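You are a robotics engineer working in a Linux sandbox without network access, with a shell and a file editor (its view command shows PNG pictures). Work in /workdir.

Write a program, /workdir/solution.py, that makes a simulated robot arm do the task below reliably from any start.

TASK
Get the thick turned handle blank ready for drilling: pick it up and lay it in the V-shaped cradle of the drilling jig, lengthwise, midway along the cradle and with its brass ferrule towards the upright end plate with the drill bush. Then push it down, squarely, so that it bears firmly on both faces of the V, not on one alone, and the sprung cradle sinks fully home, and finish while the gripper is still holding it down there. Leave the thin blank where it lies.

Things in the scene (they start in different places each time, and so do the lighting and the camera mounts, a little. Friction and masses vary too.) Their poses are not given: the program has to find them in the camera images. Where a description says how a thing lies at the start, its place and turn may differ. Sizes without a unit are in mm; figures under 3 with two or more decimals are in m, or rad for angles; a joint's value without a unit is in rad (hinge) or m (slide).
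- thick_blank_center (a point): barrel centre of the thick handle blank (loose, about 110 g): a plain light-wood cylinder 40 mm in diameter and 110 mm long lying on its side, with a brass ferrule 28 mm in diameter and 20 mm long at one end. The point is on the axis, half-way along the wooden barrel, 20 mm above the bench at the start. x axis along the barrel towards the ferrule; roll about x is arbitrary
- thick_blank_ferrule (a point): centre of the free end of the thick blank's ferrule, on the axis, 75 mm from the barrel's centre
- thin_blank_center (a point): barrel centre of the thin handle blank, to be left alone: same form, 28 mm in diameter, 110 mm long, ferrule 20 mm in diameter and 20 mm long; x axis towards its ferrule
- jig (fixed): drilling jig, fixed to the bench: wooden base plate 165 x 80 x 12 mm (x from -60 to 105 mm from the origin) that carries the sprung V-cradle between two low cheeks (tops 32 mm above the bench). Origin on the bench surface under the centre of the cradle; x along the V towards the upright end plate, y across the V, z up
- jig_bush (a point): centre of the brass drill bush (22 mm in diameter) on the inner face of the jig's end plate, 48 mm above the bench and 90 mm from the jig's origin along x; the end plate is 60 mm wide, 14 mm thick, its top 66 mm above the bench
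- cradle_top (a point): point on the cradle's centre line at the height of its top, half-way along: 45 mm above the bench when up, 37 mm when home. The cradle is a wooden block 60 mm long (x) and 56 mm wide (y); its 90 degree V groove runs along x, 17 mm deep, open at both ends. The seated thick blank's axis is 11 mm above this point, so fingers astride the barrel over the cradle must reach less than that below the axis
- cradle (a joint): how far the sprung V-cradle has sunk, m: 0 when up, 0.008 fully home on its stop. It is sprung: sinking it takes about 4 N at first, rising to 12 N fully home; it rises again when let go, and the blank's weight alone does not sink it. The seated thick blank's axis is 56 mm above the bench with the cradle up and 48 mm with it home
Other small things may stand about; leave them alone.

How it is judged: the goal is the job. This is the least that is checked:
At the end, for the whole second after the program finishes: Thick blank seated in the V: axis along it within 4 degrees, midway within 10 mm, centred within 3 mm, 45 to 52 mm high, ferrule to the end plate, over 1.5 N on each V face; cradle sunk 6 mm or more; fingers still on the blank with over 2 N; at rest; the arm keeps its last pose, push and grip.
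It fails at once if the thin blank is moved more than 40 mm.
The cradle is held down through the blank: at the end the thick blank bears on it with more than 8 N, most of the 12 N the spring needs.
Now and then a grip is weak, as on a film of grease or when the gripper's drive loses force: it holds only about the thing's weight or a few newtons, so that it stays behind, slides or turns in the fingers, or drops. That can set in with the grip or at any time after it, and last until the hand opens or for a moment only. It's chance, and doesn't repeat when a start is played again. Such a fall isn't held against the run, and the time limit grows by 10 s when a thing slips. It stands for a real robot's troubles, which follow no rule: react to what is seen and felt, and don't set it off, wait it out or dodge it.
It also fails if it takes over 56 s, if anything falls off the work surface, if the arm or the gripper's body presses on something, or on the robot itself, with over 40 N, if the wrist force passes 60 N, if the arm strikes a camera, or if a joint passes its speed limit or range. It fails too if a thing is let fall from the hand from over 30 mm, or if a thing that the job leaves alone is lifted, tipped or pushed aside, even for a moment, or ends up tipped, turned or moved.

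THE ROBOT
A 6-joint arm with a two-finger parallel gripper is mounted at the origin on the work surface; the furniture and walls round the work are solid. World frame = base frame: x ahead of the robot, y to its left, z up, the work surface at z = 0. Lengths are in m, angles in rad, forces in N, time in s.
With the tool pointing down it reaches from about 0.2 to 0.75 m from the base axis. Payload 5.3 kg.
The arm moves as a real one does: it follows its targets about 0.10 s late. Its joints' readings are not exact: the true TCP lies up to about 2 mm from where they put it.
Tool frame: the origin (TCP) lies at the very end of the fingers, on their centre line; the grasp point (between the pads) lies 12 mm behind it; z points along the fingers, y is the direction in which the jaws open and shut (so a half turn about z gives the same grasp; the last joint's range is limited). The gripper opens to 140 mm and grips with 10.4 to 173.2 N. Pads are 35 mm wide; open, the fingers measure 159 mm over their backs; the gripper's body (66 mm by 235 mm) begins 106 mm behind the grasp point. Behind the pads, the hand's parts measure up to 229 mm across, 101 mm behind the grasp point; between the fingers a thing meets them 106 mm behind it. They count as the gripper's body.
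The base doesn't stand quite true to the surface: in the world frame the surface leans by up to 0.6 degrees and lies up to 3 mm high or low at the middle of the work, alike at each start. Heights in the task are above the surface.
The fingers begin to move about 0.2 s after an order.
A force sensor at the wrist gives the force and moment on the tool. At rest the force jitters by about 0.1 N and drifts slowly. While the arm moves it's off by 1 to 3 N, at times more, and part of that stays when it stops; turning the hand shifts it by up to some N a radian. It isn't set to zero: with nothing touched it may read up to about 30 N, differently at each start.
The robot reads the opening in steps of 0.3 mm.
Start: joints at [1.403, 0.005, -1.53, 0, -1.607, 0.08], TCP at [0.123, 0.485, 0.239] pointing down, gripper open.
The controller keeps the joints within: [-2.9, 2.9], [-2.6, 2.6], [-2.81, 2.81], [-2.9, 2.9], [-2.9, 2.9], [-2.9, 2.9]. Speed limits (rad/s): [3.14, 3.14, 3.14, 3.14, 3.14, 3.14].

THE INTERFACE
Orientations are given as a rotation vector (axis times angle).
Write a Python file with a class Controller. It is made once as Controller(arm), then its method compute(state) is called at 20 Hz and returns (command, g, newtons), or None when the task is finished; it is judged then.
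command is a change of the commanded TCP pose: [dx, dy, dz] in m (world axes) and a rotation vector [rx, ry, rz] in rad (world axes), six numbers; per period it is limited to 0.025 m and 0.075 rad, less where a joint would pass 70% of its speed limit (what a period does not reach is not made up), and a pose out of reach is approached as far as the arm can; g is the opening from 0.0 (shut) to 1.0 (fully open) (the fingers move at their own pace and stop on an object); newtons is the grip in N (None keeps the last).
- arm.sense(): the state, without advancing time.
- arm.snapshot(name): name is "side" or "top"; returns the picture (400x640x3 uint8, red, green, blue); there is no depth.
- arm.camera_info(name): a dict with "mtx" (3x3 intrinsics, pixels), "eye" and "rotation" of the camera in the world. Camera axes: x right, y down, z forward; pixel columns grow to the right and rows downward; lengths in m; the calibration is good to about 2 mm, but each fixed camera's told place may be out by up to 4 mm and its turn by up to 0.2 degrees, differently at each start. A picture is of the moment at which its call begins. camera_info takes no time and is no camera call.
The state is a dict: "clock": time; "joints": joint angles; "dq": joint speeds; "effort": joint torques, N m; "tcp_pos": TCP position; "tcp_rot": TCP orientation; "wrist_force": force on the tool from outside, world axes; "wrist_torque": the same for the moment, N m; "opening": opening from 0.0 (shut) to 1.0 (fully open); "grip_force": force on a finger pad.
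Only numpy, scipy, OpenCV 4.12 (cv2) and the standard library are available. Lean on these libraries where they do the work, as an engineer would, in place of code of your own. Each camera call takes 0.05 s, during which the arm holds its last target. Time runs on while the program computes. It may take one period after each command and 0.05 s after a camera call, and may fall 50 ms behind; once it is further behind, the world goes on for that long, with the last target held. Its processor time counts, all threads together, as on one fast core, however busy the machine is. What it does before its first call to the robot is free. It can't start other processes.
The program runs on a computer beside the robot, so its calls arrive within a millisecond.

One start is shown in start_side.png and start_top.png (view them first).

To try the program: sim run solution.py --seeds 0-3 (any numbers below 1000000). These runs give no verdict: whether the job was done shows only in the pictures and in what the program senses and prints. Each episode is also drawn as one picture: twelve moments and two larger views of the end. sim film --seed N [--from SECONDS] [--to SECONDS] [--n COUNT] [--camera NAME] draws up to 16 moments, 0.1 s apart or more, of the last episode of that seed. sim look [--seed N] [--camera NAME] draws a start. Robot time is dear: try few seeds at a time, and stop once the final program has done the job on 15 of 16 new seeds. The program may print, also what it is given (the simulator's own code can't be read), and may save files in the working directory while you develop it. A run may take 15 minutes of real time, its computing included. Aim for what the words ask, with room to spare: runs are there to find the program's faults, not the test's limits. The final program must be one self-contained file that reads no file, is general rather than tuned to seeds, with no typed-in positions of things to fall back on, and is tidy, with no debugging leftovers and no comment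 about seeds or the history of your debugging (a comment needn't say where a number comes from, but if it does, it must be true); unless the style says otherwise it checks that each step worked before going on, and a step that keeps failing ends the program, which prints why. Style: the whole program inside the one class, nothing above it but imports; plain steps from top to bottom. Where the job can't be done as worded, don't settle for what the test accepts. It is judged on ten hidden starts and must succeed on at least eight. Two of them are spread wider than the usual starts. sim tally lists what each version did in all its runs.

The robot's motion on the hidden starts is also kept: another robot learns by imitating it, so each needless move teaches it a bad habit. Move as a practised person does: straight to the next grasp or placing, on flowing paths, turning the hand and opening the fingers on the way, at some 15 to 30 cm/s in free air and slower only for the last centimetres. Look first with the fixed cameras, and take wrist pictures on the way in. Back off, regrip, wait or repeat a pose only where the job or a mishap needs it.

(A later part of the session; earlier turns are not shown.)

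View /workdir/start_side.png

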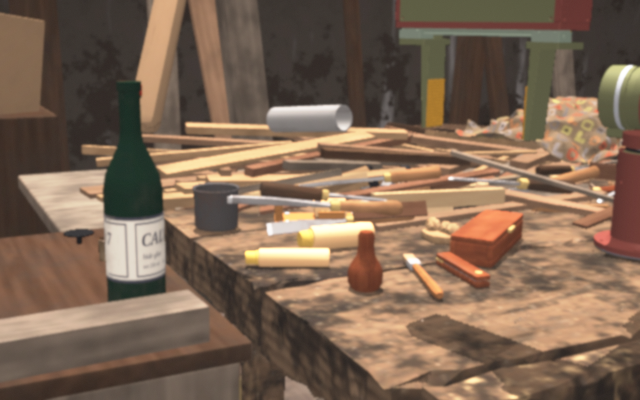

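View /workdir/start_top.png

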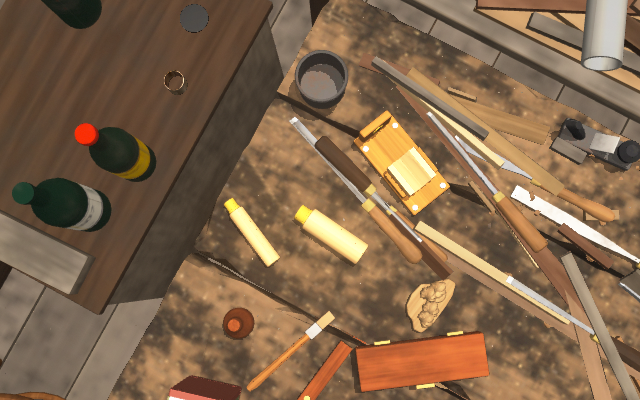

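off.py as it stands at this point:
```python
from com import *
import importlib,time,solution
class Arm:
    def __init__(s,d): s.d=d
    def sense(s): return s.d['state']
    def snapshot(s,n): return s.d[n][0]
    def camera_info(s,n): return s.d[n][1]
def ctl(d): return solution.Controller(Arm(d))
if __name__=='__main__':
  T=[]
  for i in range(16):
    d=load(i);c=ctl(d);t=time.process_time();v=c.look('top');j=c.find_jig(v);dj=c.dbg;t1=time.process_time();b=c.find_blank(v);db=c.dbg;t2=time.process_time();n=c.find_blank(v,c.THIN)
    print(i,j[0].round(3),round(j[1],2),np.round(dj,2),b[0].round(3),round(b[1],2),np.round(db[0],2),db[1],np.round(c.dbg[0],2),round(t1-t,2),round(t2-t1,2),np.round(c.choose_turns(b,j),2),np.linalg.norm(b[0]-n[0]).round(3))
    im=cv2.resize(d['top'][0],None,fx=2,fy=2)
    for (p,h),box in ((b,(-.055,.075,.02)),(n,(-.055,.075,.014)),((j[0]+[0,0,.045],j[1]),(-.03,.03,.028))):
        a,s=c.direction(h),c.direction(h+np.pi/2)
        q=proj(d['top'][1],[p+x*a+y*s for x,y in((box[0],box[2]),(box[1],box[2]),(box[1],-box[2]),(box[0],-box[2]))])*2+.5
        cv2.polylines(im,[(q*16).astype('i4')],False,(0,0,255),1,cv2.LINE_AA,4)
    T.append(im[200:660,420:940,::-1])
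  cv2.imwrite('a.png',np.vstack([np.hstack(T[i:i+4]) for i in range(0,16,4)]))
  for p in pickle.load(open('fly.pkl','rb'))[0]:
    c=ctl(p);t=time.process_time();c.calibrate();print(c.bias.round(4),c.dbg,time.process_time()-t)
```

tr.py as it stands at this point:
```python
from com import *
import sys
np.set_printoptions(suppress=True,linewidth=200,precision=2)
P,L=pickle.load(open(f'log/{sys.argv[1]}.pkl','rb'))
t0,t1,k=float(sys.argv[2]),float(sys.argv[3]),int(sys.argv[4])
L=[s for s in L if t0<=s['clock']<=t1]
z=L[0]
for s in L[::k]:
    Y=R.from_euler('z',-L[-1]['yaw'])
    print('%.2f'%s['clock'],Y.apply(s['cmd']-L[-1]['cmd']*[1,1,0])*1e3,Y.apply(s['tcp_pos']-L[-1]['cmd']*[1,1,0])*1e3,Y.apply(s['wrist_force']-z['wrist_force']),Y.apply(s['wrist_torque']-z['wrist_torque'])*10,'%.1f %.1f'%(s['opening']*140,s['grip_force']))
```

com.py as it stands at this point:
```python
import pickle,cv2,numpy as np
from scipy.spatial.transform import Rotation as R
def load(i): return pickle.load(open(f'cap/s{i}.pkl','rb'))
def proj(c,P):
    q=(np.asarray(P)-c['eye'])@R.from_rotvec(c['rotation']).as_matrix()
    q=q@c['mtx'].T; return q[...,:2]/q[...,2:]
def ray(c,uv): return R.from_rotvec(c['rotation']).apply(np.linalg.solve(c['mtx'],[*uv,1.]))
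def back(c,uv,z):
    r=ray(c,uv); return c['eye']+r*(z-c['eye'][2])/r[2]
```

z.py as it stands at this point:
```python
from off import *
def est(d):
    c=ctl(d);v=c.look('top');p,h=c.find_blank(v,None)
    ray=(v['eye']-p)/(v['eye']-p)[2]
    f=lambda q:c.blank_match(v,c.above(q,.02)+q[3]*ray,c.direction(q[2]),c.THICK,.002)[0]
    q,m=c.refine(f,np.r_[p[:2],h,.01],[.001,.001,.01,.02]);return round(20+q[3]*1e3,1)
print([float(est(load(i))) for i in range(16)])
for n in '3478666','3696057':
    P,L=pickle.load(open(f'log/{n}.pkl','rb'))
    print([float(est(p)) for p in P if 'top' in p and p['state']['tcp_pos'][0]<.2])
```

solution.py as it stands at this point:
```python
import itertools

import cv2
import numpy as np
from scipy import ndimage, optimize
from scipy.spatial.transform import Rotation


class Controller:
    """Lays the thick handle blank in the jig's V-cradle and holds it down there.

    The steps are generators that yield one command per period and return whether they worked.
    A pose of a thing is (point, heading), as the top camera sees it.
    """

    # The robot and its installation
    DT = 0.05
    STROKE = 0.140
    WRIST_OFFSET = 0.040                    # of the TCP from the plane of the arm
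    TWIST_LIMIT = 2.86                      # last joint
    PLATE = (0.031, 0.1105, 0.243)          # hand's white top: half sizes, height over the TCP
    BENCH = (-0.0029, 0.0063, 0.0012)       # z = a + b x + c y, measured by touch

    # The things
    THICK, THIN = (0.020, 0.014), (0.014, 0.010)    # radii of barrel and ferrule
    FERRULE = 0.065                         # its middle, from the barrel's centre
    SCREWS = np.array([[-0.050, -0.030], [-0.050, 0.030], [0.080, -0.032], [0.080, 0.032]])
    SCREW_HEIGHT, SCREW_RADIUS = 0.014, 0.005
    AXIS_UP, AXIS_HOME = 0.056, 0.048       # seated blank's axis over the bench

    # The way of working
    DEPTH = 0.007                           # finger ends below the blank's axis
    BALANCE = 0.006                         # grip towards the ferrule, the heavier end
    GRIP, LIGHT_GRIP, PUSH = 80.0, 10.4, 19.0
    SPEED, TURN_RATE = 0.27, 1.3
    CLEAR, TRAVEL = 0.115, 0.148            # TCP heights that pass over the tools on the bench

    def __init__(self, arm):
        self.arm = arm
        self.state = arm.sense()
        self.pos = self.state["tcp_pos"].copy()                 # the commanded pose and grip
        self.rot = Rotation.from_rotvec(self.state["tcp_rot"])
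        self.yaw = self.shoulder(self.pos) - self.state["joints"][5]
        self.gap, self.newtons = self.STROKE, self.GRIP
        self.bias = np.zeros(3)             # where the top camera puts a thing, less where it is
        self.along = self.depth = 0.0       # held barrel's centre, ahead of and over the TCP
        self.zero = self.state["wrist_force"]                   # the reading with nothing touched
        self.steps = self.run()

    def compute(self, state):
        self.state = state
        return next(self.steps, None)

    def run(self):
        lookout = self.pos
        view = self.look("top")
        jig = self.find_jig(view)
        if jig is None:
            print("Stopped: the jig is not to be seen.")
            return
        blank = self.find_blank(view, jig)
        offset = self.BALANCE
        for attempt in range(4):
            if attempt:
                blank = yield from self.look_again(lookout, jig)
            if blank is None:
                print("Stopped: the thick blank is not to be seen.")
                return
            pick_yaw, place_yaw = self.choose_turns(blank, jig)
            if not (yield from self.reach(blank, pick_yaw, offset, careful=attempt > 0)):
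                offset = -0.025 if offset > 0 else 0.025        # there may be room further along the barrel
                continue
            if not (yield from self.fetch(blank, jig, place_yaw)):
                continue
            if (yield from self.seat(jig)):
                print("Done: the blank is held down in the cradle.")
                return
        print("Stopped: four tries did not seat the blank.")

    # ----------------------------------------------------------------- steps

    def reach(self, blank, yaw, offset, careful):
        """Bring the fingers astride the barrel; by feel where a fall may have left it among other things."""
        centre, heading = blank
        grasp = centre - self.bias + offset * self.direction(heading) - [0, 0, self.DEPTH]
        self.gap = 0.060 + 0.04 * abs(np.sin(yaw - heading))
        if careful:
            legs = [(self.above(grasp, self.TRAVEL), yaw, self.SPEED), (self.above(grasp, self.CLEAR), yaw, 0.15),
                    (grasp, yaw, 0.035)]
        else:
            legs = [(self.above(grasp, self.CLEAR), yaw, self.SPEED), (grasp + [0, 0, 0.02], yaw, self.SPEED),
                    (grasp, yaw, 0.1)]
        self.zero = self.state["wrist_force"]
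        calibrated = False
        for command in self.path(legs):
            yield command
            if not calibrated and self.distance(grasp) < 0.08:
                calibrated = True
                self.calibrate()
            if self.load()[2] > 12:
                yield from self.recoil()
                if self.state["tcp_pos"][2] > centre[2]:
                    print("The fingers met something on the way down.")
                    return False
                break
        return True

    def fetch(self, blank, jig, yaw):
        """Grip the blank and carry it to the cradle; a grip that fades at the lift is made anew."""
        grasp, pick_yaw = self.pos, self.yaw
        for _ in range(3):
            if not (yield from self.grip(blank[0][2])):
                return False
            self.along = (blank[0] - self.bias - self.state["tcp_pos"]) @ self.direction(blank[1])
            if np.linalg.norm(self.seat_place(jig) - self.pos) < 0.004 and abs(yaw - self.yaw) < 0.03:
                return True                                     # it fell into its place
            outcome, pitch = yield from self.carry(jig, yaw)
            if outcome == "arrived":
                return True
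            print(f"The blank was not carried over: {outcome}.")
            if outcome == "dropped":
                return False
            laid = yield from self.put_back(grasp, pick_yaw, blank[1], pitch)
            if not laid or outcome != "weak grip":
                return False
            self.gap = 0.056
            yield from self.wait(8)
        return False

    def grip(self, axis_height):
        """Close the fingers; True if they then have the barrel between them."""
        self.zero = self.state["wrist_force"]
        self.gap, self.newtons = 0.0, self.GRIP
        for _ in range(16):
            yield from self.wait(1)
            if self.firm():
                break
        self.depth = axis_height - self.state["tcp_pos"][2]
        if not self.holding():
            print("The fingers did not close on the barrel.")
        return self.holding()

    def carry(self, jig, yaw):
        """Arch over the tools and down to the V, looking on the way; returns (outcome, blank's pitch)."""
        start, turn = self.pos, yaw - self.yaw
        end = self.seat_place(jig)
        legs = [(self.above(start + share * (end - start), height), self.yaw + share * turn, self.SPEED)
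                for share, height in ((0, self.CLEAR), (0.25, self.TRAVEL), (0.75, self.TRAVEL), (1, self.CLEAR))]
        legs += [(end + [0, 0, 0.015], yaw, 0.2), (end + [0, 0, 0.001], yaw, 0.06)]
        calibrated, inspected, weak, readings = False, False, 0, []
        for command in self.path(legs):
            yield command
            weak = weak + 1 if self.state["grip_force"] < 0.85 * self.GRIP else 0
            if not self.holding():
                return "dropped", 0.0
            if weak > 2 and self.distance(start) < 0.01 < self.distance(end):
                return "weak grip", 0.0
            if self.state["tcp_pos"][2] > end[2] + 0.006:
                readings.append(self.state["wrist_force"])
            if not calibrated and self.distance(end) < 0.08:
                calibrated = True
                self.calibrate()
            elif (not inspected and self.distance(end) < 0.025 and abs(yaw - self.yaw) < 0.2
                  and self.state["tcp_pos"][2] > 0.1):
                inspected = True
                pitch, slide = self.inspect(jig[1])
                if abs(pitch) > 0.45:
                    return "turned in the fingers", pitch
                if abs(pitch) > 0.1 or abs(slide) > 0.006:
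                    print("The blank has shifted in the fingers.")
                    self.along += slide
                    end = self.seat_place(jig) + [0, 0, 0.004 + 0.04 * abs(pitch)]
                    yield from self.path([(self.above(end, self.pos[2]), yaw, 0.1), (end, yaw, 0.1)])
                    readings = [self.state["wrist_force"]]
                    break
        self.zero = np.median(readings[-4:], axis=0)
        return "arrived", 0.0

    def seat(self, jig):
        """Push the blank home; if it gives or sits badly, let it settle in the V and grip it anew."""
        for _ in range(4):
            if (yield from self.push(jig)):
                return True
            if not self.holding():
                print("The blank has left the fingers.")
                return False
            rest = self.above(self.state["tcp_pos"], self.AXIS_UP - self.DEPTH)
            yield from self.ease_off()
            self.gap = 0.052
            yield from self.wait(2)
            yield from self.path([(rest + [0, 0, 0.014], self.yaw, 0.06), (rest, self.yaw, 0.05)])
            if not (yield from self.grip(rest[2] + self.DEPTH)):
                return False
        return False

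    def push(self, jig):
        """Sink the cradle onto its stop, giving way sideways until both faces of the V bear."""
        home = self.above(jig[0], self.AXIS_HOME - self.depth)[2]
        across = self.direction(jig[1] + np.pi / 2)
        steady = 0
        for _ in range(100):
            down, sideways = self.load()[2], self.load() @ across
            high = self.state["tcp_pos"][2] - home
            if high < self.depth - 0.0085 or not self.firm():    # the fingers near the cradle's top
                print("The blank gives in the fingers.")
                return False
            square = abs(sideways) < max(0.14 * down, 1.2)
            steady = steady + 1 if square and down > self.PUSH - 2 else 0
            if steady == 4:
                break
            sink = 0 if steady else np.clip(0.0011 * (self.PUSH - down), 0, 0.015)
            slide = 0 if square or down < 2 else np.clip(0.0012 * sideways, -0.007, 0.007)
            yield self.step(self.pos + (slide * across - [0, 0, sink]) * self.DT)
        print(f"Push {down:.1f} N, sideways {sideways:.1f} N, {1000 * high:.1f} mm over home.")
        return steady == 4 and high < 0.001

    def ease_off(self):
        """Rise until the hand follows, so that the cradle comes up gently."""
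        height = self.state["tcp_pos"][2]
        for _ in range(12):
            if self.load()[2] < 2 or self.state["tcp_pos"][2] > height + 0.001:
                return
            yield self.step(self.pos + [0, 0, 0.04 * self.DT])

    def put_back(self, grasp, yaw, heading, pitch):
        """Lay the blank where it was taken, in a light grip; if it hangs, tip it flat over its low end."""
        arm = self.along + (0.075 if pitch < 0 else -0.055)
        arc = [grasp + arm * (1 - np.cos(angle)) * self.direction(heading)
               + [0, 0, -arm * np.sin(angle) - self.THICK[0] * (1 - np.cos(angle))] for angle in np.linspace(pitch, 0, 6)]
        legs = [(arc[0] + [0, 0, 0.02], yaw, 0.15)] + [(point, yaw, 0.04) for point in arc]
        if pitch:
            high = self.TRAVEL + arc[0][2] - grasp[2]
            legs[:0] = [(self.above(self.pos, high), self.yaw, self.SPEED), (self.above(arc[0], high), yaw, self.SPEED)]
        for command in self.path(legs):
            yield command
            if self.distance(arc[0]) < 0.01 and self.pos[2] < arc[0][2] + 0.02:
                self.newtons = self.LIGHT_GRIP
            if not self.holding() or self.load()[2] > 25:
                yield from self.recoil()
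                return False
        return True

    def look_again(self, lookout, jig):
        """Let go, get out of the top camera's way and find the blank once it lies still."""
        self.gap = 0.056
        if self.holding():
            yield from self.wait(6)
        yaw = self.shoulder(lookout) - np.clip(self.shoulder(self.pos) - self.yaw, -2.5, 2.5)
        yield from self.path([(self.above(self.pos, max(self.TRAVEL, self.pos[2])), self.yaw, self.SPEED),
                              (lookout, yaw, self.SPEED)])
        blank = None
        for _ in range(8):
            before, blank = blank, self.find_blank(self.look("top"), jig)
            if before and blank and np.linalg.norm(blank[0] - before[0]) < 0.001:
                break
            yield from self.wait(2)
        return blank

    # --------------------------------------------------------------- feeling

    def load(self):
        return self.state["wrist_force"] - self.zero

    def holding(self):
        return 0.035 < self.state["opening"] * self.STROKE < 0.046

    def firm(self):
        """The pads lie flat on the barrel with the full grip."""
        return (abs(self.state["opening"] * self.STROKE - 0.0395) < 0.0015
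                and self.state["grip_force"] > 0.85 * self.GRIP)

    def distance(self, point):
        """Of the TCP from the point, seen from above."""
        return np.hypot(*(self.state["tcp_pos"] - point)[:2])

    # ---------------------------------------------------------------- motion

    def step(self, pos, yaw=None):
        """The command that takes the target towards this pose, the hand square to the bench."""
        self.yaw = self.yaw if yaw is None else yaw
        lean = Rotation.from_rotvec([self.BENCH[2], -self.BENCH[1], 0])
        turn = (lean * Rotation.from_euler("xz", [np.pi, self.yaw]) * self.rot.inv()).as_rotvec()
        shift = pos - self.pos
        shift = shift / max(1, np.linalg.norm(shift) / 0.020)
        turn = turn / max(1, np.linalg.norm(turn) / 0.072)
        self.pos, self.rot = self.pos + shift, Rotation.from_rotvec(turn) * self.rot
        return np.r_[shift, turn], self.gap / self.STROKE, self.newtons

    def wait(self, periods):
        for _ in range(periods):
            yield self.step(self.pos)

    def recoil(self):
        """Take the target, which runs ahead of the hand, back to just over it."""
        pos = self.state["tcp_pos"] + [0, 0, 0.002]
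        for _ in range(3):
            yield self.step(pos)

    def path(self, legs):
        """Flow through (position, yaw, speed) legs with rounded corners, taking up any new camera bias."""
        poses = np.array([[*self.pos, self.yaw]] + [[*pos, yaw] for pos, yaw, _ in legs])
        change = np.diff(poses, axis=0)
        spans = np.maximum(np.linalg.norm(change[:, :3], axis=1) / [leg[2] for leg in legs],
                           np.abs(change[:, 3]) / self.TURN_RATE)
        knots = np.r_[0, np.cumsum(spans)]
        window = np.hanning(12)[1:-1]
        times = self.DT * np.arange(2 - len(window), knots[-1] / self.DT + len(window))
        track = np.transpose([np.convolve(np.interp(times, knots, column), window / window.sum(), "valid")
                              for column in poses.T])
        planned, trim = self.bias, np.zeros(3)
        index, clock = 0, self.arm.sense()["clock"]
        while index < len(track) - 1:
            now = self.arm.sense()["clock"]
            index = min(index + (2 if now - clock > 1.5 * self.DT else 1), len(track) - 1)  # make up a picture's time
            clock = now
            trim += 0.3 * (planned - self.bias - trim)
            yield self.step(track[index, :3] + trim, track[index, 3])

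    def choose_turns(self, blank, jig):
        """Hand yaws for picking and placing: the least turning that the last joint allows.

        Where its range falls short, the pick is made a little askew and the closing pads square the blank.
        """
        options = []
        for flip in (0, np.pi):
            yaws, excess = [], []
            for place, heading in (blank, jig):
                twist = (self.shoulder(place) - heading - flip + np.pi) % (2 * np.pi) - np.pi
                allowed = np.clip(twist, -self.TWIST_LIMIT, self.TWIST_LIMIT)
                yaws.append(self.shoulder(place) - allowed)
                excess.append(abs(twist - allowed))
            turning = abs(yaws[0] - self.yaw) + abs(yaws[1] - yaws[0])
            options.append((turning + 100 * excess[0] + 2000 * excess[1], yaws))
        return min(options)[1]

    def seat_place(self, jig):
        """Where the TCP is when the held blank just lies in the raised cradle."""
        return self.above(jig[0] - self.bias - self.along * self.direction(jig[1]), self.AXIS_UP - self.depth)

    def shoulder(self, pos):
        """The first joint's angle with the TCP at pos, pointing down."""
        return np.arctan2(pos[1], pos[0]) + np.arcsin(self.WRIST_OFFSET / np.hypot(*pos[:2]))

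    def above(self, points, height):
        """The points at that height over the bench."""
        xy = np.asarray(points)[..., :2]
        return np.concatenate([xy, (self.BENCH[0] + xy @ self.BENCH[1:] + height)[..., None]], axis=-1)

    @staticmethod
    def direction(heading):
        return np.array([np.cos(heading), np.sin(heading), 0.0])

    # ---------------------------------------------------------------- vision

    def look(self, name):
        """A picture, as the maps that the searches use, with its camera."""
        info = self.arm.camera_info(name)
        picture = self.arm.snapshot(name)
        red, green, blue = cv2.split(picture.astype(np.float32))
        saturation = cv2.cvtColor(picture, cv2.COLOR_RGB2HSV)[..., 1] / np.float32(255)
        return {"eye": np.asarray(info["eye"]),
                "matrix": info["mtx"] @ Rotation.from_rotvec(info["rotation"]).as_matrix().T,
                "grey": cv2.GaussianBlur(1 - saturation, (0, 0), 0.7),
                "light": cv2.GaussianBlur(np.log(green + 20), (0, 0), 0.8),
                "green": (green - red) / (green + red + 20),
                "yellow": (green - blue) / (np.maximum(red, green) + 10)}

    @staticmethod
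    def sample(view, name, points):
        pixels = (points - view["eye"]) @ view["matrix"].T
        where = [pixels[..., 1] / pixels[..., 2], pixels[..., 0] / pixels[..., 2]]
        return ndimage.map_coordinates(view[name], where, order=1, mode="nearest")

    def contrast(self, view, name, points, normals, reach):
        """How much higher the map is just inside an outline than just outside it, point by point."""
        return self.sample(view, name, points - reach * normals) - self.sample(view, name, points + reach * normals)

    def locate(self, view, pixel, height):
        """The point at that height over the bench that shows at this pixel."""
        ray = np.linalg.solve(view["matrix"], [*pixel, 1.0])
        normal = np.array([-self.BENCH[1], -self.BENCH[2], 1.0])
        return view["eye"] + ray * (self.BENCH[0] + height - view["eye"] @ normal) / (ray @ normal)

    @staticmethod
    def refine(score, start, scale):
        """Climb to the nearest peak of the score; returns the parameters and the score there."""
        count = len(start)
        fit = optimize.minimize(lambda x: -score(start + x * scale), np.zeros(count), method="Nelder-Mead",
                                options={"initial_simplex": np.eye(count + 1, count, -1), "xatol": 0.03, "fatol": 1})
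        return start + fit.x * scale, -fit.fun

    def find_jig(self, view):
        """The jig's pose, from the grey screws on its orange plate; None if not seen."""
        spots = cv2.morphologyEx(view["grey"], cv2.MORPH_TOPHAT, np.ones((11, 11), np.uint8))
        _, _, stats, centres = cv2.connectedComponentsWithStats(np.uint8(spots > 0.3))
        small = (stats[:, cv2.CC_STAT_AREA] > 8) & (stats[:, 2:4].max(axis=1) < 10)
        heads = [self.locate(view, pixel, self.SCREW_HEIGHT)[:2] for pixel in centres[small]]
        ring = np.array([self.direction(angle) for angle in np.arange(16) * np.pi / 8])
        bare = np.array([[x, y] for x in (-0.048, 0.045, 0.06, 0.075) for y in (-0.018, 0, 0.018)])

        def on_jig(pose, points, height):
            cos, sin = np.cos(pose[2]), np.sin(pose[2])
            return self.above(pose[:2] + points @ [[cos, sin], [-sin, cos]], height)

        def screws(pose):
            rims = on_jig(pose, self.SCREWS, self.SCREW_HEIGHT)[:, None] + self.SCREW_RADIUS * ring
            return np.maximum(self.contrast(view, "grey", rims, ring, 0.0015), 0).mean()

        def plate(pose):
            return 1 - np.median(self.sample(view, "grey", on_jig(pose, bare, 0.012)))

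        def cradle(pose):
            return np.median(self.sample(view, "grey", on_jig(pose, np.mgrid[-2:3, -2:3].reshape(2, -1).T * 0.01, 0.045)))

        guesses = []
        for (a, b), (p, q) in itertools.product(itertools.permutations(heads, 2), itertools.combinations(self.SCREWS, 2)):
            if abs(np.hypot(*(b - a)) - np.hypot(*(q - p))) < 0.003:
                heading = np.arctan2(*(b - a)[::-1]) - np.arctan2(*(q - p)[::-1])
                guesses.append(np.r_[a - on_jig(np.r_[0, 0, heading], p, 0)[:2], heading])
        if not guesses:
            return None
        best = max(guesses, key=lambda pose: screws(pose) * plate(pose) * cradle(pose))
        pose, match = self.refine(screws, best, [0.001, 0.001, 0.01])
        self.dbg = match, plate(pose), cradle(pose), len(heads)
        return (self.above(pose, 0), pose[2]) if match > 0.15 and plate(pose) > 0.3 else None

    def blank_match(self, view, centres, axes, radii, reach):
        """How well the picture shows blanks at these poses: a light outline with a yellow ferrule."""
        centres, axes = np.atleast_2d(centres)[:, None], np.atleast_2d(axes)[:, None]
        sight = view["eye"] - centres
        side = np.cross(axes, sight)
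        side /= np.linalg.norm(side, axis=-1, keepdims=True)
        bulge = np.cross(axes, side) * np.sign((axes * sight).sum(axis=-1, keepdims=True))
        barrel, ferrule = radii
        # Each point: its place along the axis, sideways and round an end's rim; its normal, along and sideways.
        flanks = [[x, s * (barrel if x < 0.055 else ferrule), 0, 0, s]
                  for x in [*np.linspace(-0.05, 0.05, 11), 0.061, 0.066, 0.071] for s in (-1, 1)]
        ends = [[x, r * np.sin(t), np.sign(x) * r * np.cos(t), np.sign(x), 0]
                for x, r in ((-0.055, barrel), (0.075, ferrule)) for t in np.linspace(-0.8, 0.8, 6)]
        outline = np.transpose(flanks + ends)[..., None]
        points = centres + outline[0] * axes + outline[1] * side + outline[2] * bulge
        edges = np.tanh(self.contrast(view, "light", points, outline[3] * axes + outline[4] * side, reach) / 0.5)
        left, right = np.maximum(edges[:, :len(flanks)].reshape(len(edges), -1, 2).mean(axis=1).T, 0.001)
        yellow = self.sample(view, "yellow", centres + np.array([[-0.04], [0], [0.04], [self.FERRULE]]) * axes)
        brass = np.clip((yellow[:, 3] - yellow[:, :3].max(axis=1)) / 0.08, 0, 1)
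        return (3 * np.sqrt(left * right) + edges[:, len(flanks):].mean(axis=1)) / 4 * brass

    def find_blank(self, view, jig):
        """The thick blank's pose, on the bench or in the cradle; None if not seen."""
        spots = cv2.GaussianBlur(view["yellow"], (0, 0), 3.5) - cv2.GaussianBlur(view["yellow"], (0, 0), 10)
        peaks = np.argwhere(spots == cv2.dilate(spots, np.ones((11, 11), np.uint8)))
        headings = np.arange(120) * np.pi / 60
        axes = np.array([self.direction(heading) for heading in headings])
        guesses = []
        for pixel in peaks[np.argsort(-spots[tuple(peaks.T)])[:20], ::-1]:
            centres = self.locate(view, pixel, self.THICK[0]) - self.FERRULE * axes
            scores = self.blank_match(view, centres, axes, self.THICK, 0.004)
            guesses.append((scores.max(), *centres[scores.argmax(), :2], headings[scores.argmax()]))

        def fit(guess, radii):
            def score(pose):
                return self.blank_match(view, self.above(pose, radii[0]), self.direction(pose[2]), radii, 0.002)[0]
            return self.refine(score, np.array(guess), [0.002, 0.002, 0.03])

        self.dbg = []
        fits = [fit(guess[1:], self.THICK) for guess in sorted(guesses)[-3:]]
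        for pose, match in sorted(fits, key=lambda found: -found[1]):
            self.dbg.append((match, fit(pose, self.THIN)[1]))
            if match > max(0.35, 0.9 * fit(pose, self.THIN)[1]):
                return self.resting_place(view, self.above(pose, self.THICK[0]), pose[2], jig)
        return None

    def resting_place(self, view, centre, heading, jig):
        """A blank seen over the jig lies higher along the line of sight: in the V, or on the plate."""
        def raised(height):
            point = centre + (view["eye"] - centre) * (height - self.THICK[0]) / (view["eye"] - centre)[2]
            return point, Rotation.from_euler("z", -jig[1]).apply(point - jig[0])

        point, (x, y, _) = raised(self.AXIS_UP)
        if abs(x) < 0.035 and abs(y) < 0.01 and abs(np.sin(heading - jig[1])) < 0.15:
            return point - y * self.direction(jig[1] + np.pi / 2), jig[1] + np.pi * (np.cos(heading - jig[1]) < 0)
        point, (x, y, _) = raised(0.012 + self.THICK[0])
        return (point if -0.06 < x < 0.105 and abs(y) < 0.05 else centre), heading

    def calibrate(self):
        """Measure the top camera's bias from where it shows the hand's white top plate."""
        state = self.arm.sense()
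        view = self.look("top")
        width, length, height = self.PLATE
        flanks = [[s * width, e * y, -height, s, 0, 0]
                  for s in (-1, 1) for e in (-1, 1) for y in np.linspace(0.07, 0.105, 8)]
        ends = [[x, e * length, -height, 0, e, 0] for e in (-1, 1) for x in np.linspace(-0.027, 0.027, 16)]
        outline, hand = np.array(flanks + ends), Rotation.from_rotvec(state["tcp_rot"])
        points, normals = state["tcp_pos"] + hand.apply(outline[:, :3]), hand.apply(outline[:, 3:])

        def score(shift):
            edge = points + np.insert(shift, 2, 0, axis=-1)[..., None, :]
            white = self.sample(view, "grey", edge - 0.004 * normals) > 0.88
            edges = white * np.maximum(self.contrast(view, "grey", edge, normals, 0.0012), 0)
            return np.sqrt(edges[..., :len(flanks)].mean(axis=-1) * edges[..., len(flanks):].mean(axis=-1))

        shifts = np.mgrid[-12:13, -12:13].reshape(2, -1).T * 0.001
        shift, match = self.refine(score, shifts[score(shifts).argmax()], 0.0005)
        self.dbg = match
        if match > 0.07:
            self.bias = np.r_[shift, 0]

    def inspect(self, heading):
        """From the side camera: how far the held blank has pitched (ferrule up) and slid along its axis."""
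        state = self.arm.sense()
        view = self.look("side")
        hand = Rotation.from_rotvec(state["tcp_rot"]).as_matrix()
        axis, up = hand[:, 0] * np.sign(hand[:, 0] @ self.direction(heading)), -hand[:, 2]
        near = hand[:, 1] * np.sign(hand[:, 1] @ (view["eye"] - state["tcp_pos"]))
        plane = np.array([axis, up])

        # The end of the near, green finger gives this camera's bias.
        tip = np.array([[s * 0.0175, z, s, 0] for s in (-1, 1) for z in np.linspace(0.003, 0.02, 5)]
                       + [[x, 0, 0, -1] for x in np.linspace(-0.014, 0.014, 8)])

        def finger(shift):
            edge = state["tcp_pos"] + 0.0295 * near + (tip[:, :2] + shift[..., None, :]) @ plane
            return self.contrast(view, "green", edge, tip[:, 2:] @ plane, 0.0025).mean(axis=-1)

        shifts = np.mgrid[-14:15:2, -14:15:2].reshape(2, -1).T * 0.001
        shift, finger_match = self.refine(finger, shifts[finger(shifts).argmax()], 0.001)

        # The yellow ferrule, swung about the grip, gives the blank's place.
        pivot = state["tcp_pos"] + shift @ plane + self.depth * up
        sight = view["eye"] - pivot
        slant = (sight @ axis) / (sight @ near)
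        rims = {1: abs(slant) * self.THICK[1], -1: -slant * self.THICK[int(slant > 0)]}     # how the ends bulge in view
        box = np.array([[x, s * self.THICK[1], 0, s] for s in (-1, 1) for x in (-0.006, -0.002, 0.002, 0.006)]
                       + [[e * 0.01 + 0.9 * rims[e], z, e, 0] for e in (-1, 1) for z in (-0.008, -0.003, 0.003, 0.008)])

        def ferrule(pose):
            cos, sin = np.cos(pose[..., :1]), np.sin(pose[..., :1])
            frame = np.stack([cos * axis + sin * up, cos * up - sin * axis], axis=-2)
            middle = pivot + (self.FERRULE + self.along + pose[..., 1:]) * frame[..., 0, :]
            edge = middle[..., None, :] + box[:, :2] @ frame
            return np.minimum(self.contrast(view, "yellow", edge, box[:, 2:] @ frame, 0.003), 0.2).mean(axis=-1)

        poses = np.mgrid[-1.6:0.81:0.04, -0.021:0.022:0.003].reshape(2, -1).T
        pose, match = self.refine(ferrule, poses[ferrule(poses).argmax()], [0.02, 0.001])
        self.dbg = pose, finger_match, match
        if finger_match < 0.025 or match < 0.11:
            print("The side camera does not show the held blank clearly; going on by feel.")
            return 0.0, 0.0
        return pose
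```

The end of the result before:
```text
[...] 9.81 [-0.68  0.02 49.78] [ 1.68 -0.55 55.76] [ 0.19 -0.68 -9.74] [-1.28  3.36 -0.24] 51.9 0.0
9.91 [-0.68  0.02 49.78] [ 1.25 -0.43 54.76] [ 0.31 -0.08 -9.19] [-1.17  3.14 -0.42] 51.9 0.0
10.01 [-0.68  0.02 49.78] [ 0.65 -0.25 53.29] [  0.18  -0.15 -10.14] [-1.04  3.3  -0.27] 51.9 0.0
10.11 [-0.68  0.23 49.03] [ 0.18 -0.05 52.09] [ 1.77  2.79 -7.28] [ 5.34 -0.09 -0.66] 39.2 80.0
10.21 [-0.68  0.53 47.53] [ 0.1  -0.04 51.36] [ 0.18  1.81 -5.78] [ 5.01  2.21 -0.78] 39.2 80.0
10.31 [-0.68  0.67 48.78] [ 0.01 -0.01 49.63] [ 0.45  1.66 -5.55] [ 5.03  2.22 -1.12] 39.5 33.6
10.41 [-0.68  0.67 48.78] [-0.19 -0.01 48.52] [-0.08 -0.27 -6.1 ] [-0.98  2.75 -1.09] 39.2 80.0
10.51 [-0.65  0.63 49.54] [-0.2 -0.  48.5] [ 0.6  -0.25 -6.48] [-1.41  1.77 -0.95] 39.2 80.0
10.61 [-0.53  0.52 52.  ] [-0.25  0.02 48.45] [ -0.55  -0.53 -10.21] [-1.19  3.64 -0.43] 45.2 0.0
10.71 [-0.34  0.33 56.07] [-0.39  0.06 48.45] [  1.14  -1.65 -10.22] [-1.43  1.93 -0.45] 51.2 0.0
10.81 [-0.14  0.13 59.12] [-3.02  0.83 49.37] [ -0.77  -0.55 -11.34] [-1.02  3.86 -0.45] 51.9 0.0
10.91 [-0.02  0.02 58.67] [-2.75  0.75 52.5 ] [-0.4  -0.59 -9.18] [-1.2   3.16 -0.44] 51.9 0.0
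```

```bash
cd /workdir; cat > z.py <<'E'
from off import *
P,L=pickle.load(open(f'log/3457063.pkl','rb'))
p=[p for p in P if 'top' in p][3]
cv2.imwrite('a.png',cv2.resize(p['top'][0][110:310,240:480,::-1],None,fx=4,fy=4,interpolation=cv2.INTER_CUBIC))
for a,b in zip(L,L[1:]):
    if b['wrist_force'][2]-a['wrist_force'][2]>9 and a['clock']>6: print(b['clock'],b['tcp_pos'],b['wrist_torque']-a['wrist_torque'])
E
python3 z.py
```

View /workdir/a.png

```text
8.8 [0.4671471  0.30066208 0.08109137] [-1.16514134  0.55270883 -0.20987841]
14.4333 [0.45328549 0.27299671 0.08207837] [-1.12271533  0.21474793 -0.15994843]
```

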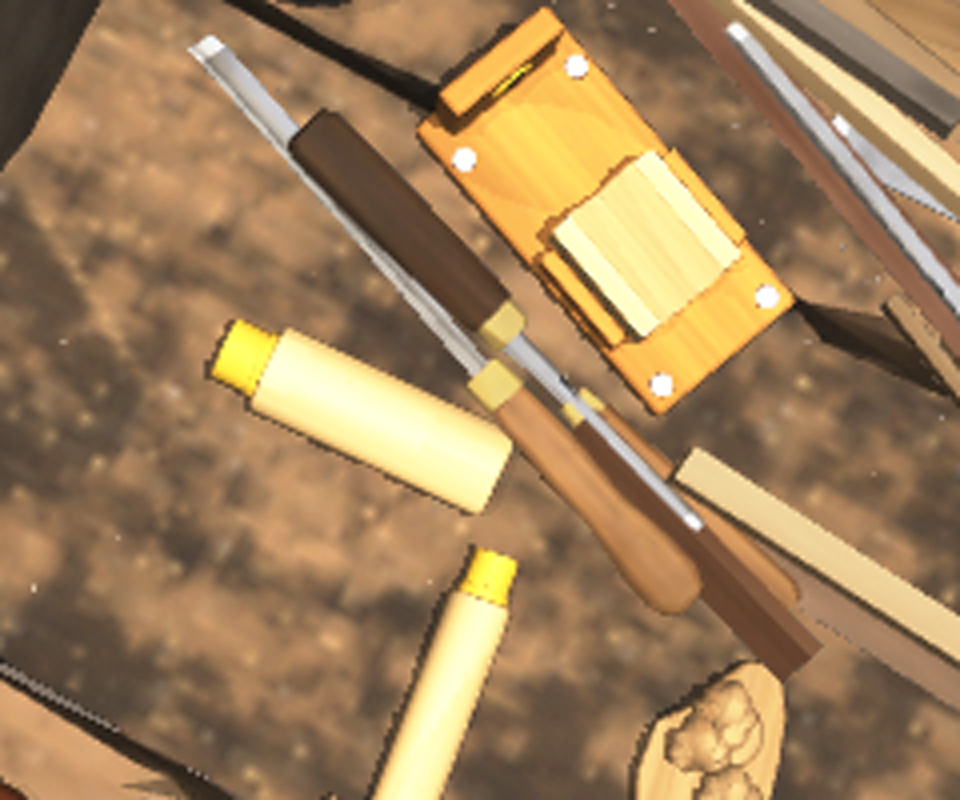

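```bash
cd /workdir; sim film --seed 5 --from 3.0 --to 9 --n 16 --camera side | tail -1 | awk '{print $2}' | xargs -I{} cp {} a.png;  python3 tr.py 3457063 19.6 20.4 1; python3 -c "
from com import *
P,L=pickle.load(open('log/3457063.pkl','rb'))
for a,b in zip(L,L[1:]):
    if b['cmd'][2]-a['cmd'][2]>.005 and a['cmd'][2]<.09 and b['wrist_force'][2]-L[0]['wrist_force'][2]>9: print(b['clock'],b['tcp_pos'])"
```

View /workdir/a.png

```text
19.62 [-0.   -0.   91.94] [ 0.17 -0.59 97.75] [0. 0. 0.] [0. 0. 0.] 60.1 0.0
19.67 [-0.   -0.   90.19] [ 0.12 -0.6  95.93] [-0.12  0.11 -0.66] [0.04 0.15 0.14] 60.1 0.0
19.72 [-0.   -0.   88.44] [ 0.08 -0.61 94.13] [-0.43  0.03 -0.18] [ 0.01 -0.1   0.08] 60.1 0.0
19.77 [-0.   -0.   86.69] [ 0.05 -0.61 92.33] [-0.01 -0.3  -0.34] [ 0.03 -0.02 -0.04] 60.1 0.0
19.82 [-0.   -0.   84.94] [ 0.03 -0.62 90.55] [-0.55 -0.6  -0.09] [-0.02  0.02  0.11] 60.1 0.0
19.87 [-0.   -0.   83.19] [ 0.02 -0.62 88.78] [-0.87  0.06  0.68] [0.23 0.09 0.02] 60.1 0.0
19.92 [-0.   -0.   81.44] [ 0.02 -0.62 87.01] [-1.18 -1.   -0.28] [-0.06  0.09  0.08] 60.1 0.0
19.97 [-0.   -0.   79.69] [ 0.01 -0.61 85.25] [-1.19 -0.4  -0.13] [ 0.06 -0.09  0.07] 60.1 0.0
20.02 [-0.   -0.   77.94] [ 0.01 -0.61 83.49] [-1.49 -0.83  0.15] [-0.15  0.06  0.22] 60.1 0.0
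20.07 [-0.   -0.   76.19] [ 0.01 -0.61 81.73] [-1.63  0.28 -0.06] [ 0.19 -0.06 -0.09] 60.1 0.0
20.12 [-0.   -0.   74.44] [ 0.01 -0.6  79.98] [-1.75 -0.03  0.11] [ 0.09 -0.13  0.08] 60.1 0.0
20.17 [-0.   -0.   72.69] [ 0.02 -0.59 78.23] [-1.51 -1.07 -0.18] [-0.33  0.14 -0.04] 60.1 0.0
20.22 [-0.   -0.   70.94] [ 0.16 -0.27 76.43] [-1.21 -0.36 -0.24] [0.15 0.08 0.04] 60.1 0.0
20.27 [-0.   -0.   69.19] [ 0.26 -0.03 74.64] [-1.33 -0.48  0.13] [0.22 0.13 0.2 ] 60.1 0.0
20.32 [-0.   -0.   67.44] [ 0.27  0.03 72.88] [-1.13 -0.28 -0.22] [0.13 0.04 0.03] 60.1 0.0
20.37 [ 0.    0.   65.69] [ 0.28  0.02 71.13] [-1.12 -0.4  -0.07] [0.03 0.1  0.07] 60.1 0.0
8.8 [0.4671471  0.30066208 0.08109137]
14.4333 [0.45328549 0.27299671 0.08207837]
21.4667 [0.475581   0.31966825 0.03398566]
```

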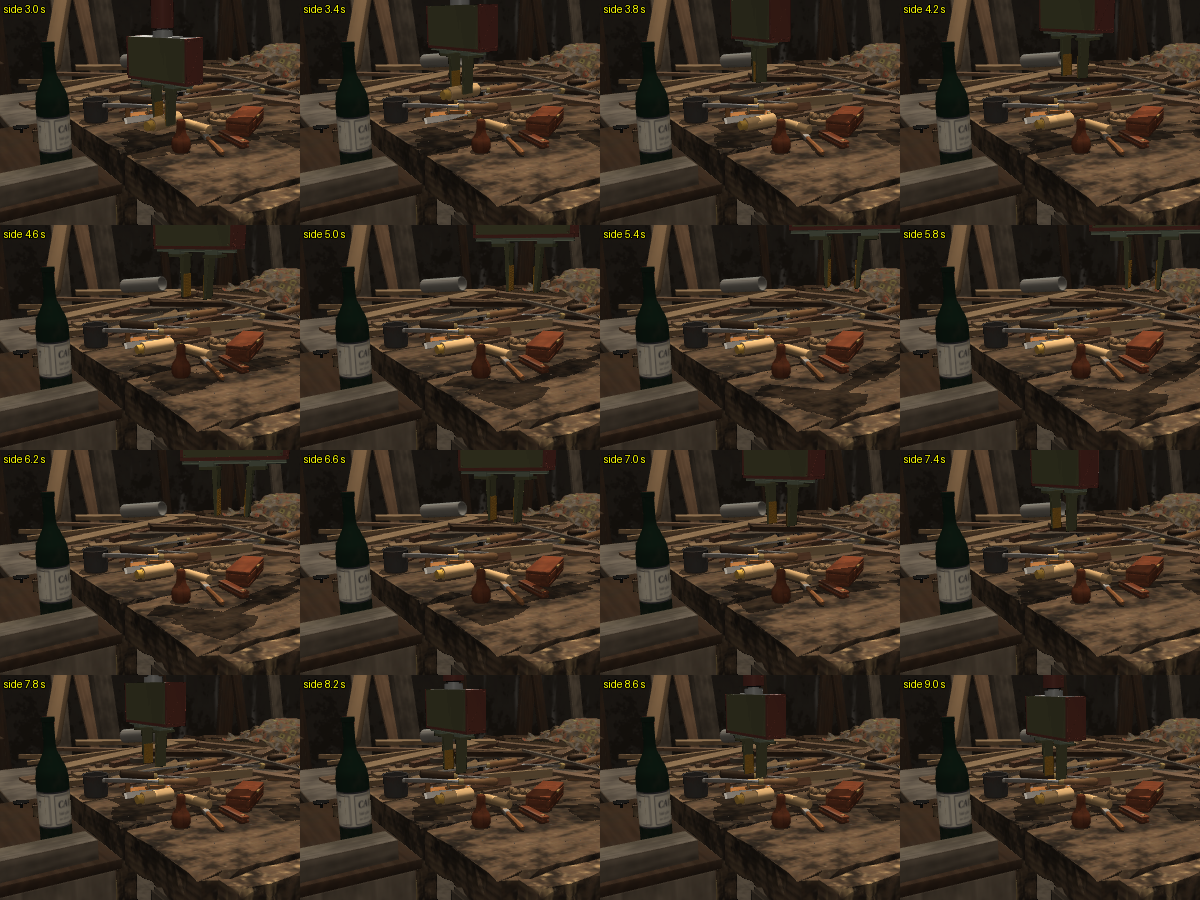

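```bash
cd /workdir; python3 - <<'E'
s=open('solution.py').read()
def sub(a,b,new):
    global s
    i=s.index(a);j=s.index(b,i);s=s[:i]+new+s[j:]
def rep(a,b):
    global s
    assert a in s,a
    s=s.replace(a,b)
rep('''        blank = self.find_blank(view, jig)
        offset''','''        blank = first = self.find_blank(view, jig)
        offset''')
rep('''                offset = -0.025 if offset > 0 else 0.025        # there may be room further along the barrel
''','''                # Try an end of the barrel: first the one towards the free place where it started.
                inwards = (first[0] - blank[0]) @ self.direction(blank[1])
                offset = np.copysign(0.045, inwards if offset == self.BALANCE else -offset)
''')
rep("self.gap = 0.060 + 0.04 *","self.gap = (0.054 if careful else 0.060) + 0.04 *")
sub("    def seat(self","    def ease_off",'''    def seat(self, jig):
        """Push the blank home; if it gives or sits badly, let it settle in the V and grip it anew."""
        axis = self.direction(jig[1])
        for _ in range(4):
            if (yield from self.push(jig)) and abs(self.along) < 0.015:
                return True
            if not self.holding():
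                print("The blank has left the fingers.")
                return False
            centre = self.above(self.state["tcp_pos"] + self.along * axis, self.AXIS_UP)
            grasp = centre + self.BALANCE * axis - [0, 0, self.DEPTH]
            yield from self.ease_off()
            self.gap = 0.052
            yield from self.wait(4)
            if self.distance(grasp) > 0.01:
                yield from self.path([(self.above(point, self.AXIS_UP + 0.005), self.yaw, 0.1) for point in (self.pos, grasp)])
            yield from self.path([(grasp, self.yaw, 0.05)])
            for _ in range(30):                                 # the joints creep the last millimetres
                if np.linalg.norm(self.state["tcp_pos"] - grasp) < 0.002 and abs(self.state["tcp_pos"][2] - grasp[2]) < 0.001:
                    break
                yield from self.wait(1)
            if not (yield from self.grip(centre, jig[1])):
                return False
        return False

    def push(self, jig):
        """Sink the cradle onto its stop, giving way sideways until both faces of the V bear."""
        home = self.seat_place(jig) - [0, 0, self.AXIS_UP - self.AXIS_HOME]
        axis, across = self.direction(jig[1]), self.direction(jig[1] + np.pi / 2)
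        steady = weak = 0
        for _ in range(100):
            down, sideways = self.load()[2], self.load() @ across
            error = self.state["tcp_pos"] - home
            weak = 0 if self.firm() else weak + 1
            if weak > 3 or self.depth - error[2] > 0.0085:      # any deeper, the fingers near the cradle
                print("The blank gives in the fingers.")
                return False
            square = abs(sideways) < max(0.17 * down, 1.2)
            steady = steady + 1 if square and down > self.PUSH - 2 and not weak else 0
            if steady == 4:
                break
            sink = 0 if steady else np.clip(0.0011 * (self.PUSH - down), 0, 0.015)
            slide = 0 if square or down < 2 else np.clip(0.0012 * sideways, -0.007, 0.007)
            draw = np.clip(-200 * error @ axis, -0.7, 0.7) * sink
            yield self.step(self.pos + (slide * across + draw * axis - [0, 0, sink]) * self.DT)
        print(f"Push {down:.1f} N, sideways {sideways:.1f} N, {1000 * error[2]:.1f} mm over home.")
        return steady == 4 and error[2] < 0.001

''')
rep('''            if not (yield from self.grip(blank[0][2])):
                return False
            self.along = (blank[0] - self.bias - self.state["tcp_pos"]) @ self.direction(blank[1])
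''','''            if not (yield from self.grip(blank[0] - self.bias, blank[1])):
                return False
''')
rep('''    def grip(self, axis_height):
        """Close the fingers; True if they then have the barrel between them."""''','''    def grip(self, centre, heading):
        """Close the fingers on the barrel that lies there; True if they then have it between them."""''')
rep('''        self.depth = axis_height - self.state["tcp_pos"][2]
''','''        offset = centre - self.state["tcp_pos"]
        self.along, self.depth = offset @ self.direction(heading), offset[2]
''')
open('solution.py','w').write(s)
E
mk(){ (cat solution.py wrap.txt; sed "s/COND/$2/" drop.txt) > $1; }
(cat solution.py wrap.txt; sed s/TILT/-0.25/ tilt.txt) > d5.py;mk d3.py "s.pos[2]>0.11"
for a in "d3.py 5" "d5.py 6"; do set -- $a; echo == $1; sim run $1 --seeds $2 | grep -v -e drawn -e '^1 run' -e ' cal '; done; cat solution.py wrap.txt > dev.py; sim run dev.py --seeds 14-19 | grep -v -e drawn
```

```text
== d3.py
seed 5: ran (25.86 s, 0.51 s of it while the program computed)
  peaks (forces smoothed over 0.04 s; joint_speed as a share of its limit): {'wrist_N': 22.62, 'joint_speed': 0.17}
  printed:
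    log/3457063.pkl
      t 0.00 blank (array([0.3905, 0.3776, 0.02  ]), 1.31) jig [0.536 0.184 0.001] 0.68
    The blank was not carried over: dropped.
      t 5.42 blank (array([0.4641, 0.2952, 0.0204]), 1.11) jig [0.536 0.184 0.001] 0.68
      t 5.67 blank (array([0.4641, 0.2953, 0.0204]), 1.11) jig [0.536 0.184 0.001] 0.68
    The fingers met something on the way down.
      t 11.21 blank (array([0.4641, 0.2953, 0.0204]), 1.11) jig [0.536 0.184 0.001] 0.68
      t 11.46 blank (array([0.4641, 0.2952, 0.0204]), 1.11) jig [0.536 0.184 0.001] 0.68
      t 18.21 z 0.128 insp -6.4 deg 1.1 mm 0.06 0.13
    The blank has shifted in the fingers.
    Push 19.7 N, sideways 2.3 N, -0.4 mm over home.
      push 19.21-20.86 along 0.4 lat -0.4 depth 6.6
    Push 22.2 N, sideways 1.6 N, -0.2 mm over home.
      push 23.56-24.51 along 0.5 lat -0.1 depth 6.6
    Done: the blank is held down in the cradle.
== d5.py
seed 6: ran (11.12 s, 0.12 s of it while the program computed)
  peaks (forces smoothed over 0.04 s; joint_speed as a share of its limit): {'wrist_N': 28.58, 'joint_speed': 0.39}
  printed:
    log/3543733.pkl
      t 0.00 blank (array([0.4187, 0.3301, 0.0201]), 0.91) jig [0.552 0.164 0.001] 0.65
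      t 4.22 z 0.124 insp -13.9 deg 2.7 mm 0.07 0.19
    The blank has shifted in the fingers.
    Push 19.0 N, sideways 2.5 N, 6.1 mm over home.
      push 5.22-6.87 along 0.3 lat 0.8 depth 6.2
    Push 28.8 N, sideways 1.5 N, -0.3 mm over home.
      push 8.72-9.77 along 2.3 lat 0.8 depth 6.5
    Done: the blank is held down in the cradle.
seed 14: ran (8.45 s, 0.1 s of it while the program computed)
  peaks (forces smoothed over 0.04 s; joint_speed as a share of its limit): {'wrist_N': 19.25, 'joint_speed': 0.4}
  printed:
    log/3458981.pkl
      t 0.00 blank (array([0.4272, 0.3324, 0.0202]), 3.4) jig [0.537 0.176 0.001] 0.84
      t 1.45 cal [-0.4  5. ] 0.18
      t 4.55 cal [0.9 4.1] 0.20
      t 5.15 z 0.131 insp -2.5 deg -4.9 mm 0.08 0.15
    Push 20.7 N, sideways 1.6 N, 0.2 mm over home.
      push 6.00-7.10 along 0.4 lat -0.4 depth 6.2
    Done: the blank is held down in the cradle.
      t 7.10 cal [0.7 3.7] 0.22
seed 15: ran (7.4 s, 0.1 s of it while the program computed)
  peaks (forces smoothed over 0.04 s; joint_speed as a share of its limit): {'wrist_N': 20.47, 'joint_speed': 0.3}
  printed:
    log/3482761.pkl
      t 0.00 blank (array([0.4301, 0.3513, 0.0202]), 0.24) jig [0.551 0.176 0.001] 0.61
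      t 1.50 cal [-0.4  3.1] 0.10
      t 3.95 cal [1.1 2. ] 0.11
      t 4.20 z 0.125 insp -3.1 deg -0.8 mm 0.07 0.18
    Push 22.0 N, sideways 2.4 N, 0.0 mm over home.
      push 4.90-6.05 along 0.4 lat -0.2 depth 6.2
    Done: the blank is held down in the cradle.
      t 6.05 cal [1.5 1.6] 0.16
seed 16: ran (7.26 s, 0.11 s of it while the program computed)
  peaks (forces smoothed over 0.04 s; joint_speed as a share of its limit): {'wrist_N': 19.15, 'joint_speed': 0.17}
  printed:
    log/3446236.pkl
      t 0.00 blank (array([0.4067, 0.2868, 0.02  ]), 0.87) jig [0.514 0.184 0.001] 0.75
      t 1.51 cal [-0.9 -2. ] 0.15
      t 3.81 cal [ 0.1 -2.7] 0.15
      t 4.06 z 0.124 insp -1.6 deg 0.2 mm 0.09 0.19
    Push 21.1 N, sideways 1.3 N, 0.1 mm over home.
      push 4.76-5.91 along -0.1 lat 0.9 depth 6.2
    Done: the blank is held down in the cradle.
      t 5.91 cal [ 0.1 -3.5] 0.19
seed 17: ran (7.32 s, 0.12 s of it while the program computed)
  peaks (forces smoothed over 0.04 s; joint_speed as a share of its limit): {'wrist_N': 19.38, 'joint_speed': 0.19}
  printed:
    log/3676863.pkl
      t 0.00 blank (array([0.3774, 0.265 , 0.0198]), 1.03) jig [0.535 0.168 0.001] 0.7
      t 1.47 cal [-2.7  1.8] 0.15
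      t 3.87 cal [-2.1  0.9] 0.15
      t 4.12 z 0.125 insp -2.1 deg -0.2 mm 0.08 0.18
    Push 21.5 N, sideways 2.1 N, 0.1 mm over home.
      push 4.82-5.97 along 0.4 lat 0.0 depth 6.2
    Done: the blank is held down in the cradle.
      t 5.97 cal [-1.9  0.7] 0.19
seed 18: ran (7.32 s, 0.12 s of it while the program computed)
  peaks (forces smoothed over 0.04 s; joint_speed as a share of its limit): {'wrist_N': 19.24, 'joint_speed': 0.18}
  printed:
    log/3396791.pkl
      t 0.00 blank (array([0.3577, 0.2948, 0.0197]), 0.82) jig [0.533 0.159 0.001] 0.62
      t 1.37 cal [2.2 4.9] 0.15
      t 3.92 cal [2.1 4.3] 0.16
      t 4.17 z 0.120 insp -3.1 deg -0.5 mm 0.07 0.17
    Push 20.8 N, sideways 1.3 N, 0.1 mm over home.
      push 4.87-5.97 along 0.4 lat 0.2 depth 6.3
    Done: the blank is held down in the cradle.
      t 5.97 cal [2.4 3.9] 0.19
seed 19: ran (7.26 s, 0.11 s of it while the program computed)
  peaks (forces smoothed over 0.04 s; joint_speed as a share of its limit): {'wrist_N': 19.84, 'joint_speed': 0.41}
  printed:
    log/3497379.pkl
      t 0.00 blank (array([0.3516, 0.2961, 0.0197]), 0.03) jig [0.523 0.192 0.001] 0.62
      t 1.36 cal [2.  6.3] 0.15
      t 3.81 cal [2.7 5.3] 0.10
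      t 4.06 z 0.123 insp -2.9 deg -0.7 mm 0.08 0.18
    Push 20.9 N, sideways 0.5 N, 0.1 mm over home.
      push 4.76-5.91 along 0.2 lat 0.8 depth 6.3
    Done: the blank is held down in the cradle.
      t 5.91 cal [3.4 4.9] 0.15
6 run
```

```bash
cd /workdir; python3 - <<'E'
s=open('solution.py').read()
def rep(a,b):
    global s
    assert a in s,a
    s=s.replace(a,b)
rep('''        sight = view["eye"] - pivot
        slant = (sight @ axis) / (sight @ near)
''','')
rep('''        plane = np.array([axis, up])
''','''        plane = np.array([axis, up])
        sight = view["eye"] - state["tcp_pos"]
        slant = (sight @ axis) / (sight @ near)
''')
rep("[[s * 0.0175, z, s, 0] for s in (-1, 1) for z in np.linspace(0.003, 0.02, 5)]","[[s * 0.0175 + 0.008 * slant * (s * slant > 0), z, s, 0]\n                        for s in (-1, 1) for z in np.linspace(0.003, 0.02, 5)]")
rep('''                if abs(pitch) > 0.45:
''','''                if abs(pitch) > 0.45:
                    yield from self.recoil()
''')
open('solution.py','w').write(s)
E
cat > z.py <<'E'
from off import *
np.set_printoptions(suppress=True,linewidth=200,precision=2)
for k,n in {2:'3546554',3:'3701620',7:'3721143',8:'3446737',9:'3420621',12:'3513372',14:'3458981',15:'3482761',16:'3446236',17:'3676863',18:'3396791',19:'3497379',10:'3581507'}.items():
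    P,L=pickle.load(open(f'log/{n}.pkl','rb'))
    p=[p for p in P if 'side' in p][1 if k<8 else 0]
    c=ctl(p);c.depth=.0063;c.along={2:-.0033,3:.001,7:-.0006}.get(k,-.0063);r=c.inspect(.7)
    F=[s['wrist_force'][2]-L[0]['wrist_force'][2] for s in L if s['clock']<2.6 and s['gap']>0]
    print(k,np.degrees(r[0]).round(1),(r[1]*1e3).round(1),np.round(c.dbg[1:],2),'reach load',np.round([max(F),F[-1]],1))
E
python3 z.py; cat solution.py wrap.txt | sed 's/TWIST_LIMIT = 2.86/TWIST_LIMIT = 2.01/' > d7.py; sim run d7.py --seeds 12;  python3 tr.py 3513372 2.4 3.4 1
```

```text
2 -0.9 -1.9 [0.06 0.18] reach load [ 2.2 -0.4]
3 -2.4 1.9 [0.07 0.17] reach load [ 2.3 -1.9]
7 -2.0 0.8 [0.06 0.18] reach load [3.  1.2]
8 -1.5 -0.3 [0.06 0.16] reach load [ 1.9 -0.8]
9 -2.2 -2.4 [0.05 0.17] reach load [ 3.1 -1. ]
12 -1.4 -1.5 [0.07 0.17] reach load [ 3.2 -0.1]
14 -2.6 -4.2 [0.06 0.15] reach load [ 2.  -0.4]
15 -3.2 -0.8 [0.07 0.18] reach load [ 2.5 -0.6]
16 -1.7 0.7 [0.08 0.19] reach load [ 3.2 -1.1]
17 -2.1 0.1 [0.07 0.18] reach load [ 4.1 -0.8]
18 -3.2 -0.4 [0.07 0.17] reach load [ 3.  -0.1]
19 -2.9 -0.6 [0.08 0.18] reach load [ 1.9 -0.9]
10 -1.0 -0.7 [0.04 0.16] reach load [ 3.5 -0.9]
seed 12: ran (8.21 s, 0.11 s of it while the program computed)
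  peaks (forces smoothed over 0.04 s; joint_speed as a share of its limit): {'wrist_N': 17.25, 'joint_speed': 0.48}
  printed:
    log/3513372.pkl
      t 0.00 blank (array([0.4687, 0.3597, 0.0205]), 3.01) jig [0.515 0.189 0.001] 0.65
      t 1.56 cal [1.  2.9] 0.28
      t 4.41 cal [1.  1.8] 0.18
      t 4.91 z 0.131 insp -1.3 deg -2.0 mm 0.06 0.17
    Push 19.9 N, sideways 1.9 N, 1.0 mm over home.
      push 5.76-6.86 along 0.1 lat 0.1 depth 6.3
    Done: the blank is held down in the cradle.
      t 6.86 cal [0.8 1.6] 0.14
seed 12 drawn, picture: /workdir/pics/film_59_12.png
1 run
2.41 [ 3.13 -3.12 13.51] [ 4.1  -4.77 18.85] [0. 0. 0.] [0. 0. 0.] 71.2 0.0
2.46 [ 3.13 -3.12 13.48] [ 3.89 -4.51 17.08] [0.4  0.38 0.73] [-0.05 -0.02  0.26] 71.2 0.0
2.51 [ 3.13 -3.12 13.48] [ 3.71 -4.31 16.01] [-0.35  0.11  1.69] [-0.03 -0.17  0.26] 71.2 0.0
2.56 [ 3.13 -3.12 13.48] [ 3.55 -4.14 15.39] [ 0.48 -0.12  1.41] [-0.11 -0.07  0.25] 71.2 0.0
2.61 [ 3.13 -3.12 13.48] [ 3.43 -4.01 15.02] [ 0.98 -0.25  1.43] [-0.16  0.02  0.2 ] 71.2 0.0
2.66 [ 3.13 -3.12 13.48] [ 3.35 -3.9  14.77] [ 0.73 -0.12  1.52] [-0.05  0.04  0.22] 71.2 0.0
2.71 [ 3.13 -3.12 13.48] [ 3.29 -3.79 14.57] [ 0.84 -0.14  1.33] [-0.27 -0.03  0.21] 71.2 0.0
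2.76 [ 3.13 -3.12 13.48] [ 3.26 -3.69 14.41] [0.4  0.01 1.57] [-0.08  0.01  0.11] 64.5 0.0
2.81 [ 3.13 -3.12 13.48] [ 3.25 -3.62 14.28] [ 0.7  -0.11  1.36] [-0.01 -0.06  0.15] 52.5 0.0
2.86 [ 3.13 -3.12 14.59] [ 3.26 -3.58 14.16] [1.6  0.67 0.67] [ 1.32 -1.1  -0.08] 40.5 76.7
2.91 [ 3.13 -3.12 16.91] [ 3.27 -3.56 14.1 ] [ 0.74 -0.13  0.64] [ 0.24 -0.32  0.24] 39.9 77.2
2.96 [ 3.13 -3.12 21.25] [ 3.26 -3.57 14.11] [ 0.6  -0.09  0.82] [-0.12 -0.28  0.27] 39.9 77.2
3.01 [ 3.13 -3.12 28.  ] [ 3.26 -3.57 14.11] [ 0.42 -0.22  0.88] [-0.1  -0.22  0.12] 39.9 77.2
3.06 [ 3.13 -3.12 37.16] [ 3.43 -3.17 14.15] [-0.33 -2.16 -0.59] [-2.81  0.89  0.28] 39.9 77.2
3.11 [ 3.13 -3.12 48.34] [ 4.42 -0.68 15.86] [ 0.98  0.63 -4.78] [ 1.07 -0.45  0.17] 39.9 77.2
3.16 [ 3.11 -3.09 60.87] [ 5.02  0.82 21.74] [ 1.64  1.45 -3.14] [ 1.34 -0.66  0.19] 39.9 77.2
3.21 [ 2.96 -2.94 73.82] [ 4.93  0.63 31.08] [ 0.82  1.9  -1.72] [-0.03  0.11  0.11] 39.9 77.2
3.26 [ 2.51 -2.5  86.25] [ 4.67 -0.   42.43] [-1.98  0.14 -2.08] [-0.52  0.17  0.27] 39.9 77.2
3.31 [ 1.57 -1.57 97.51] [ 4.45 -0.53 54.9 ] [ 1.14 -0.49  0.17] [-0.57 -0.37  0.23] 39.9 77.2
3.36 [  0.     0.   107.24] [ 3.98 -0.78 67.69] [ 1.17 -0.43  0.93] [-0.7  -0.27  0.19] 39.9 77.2
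```

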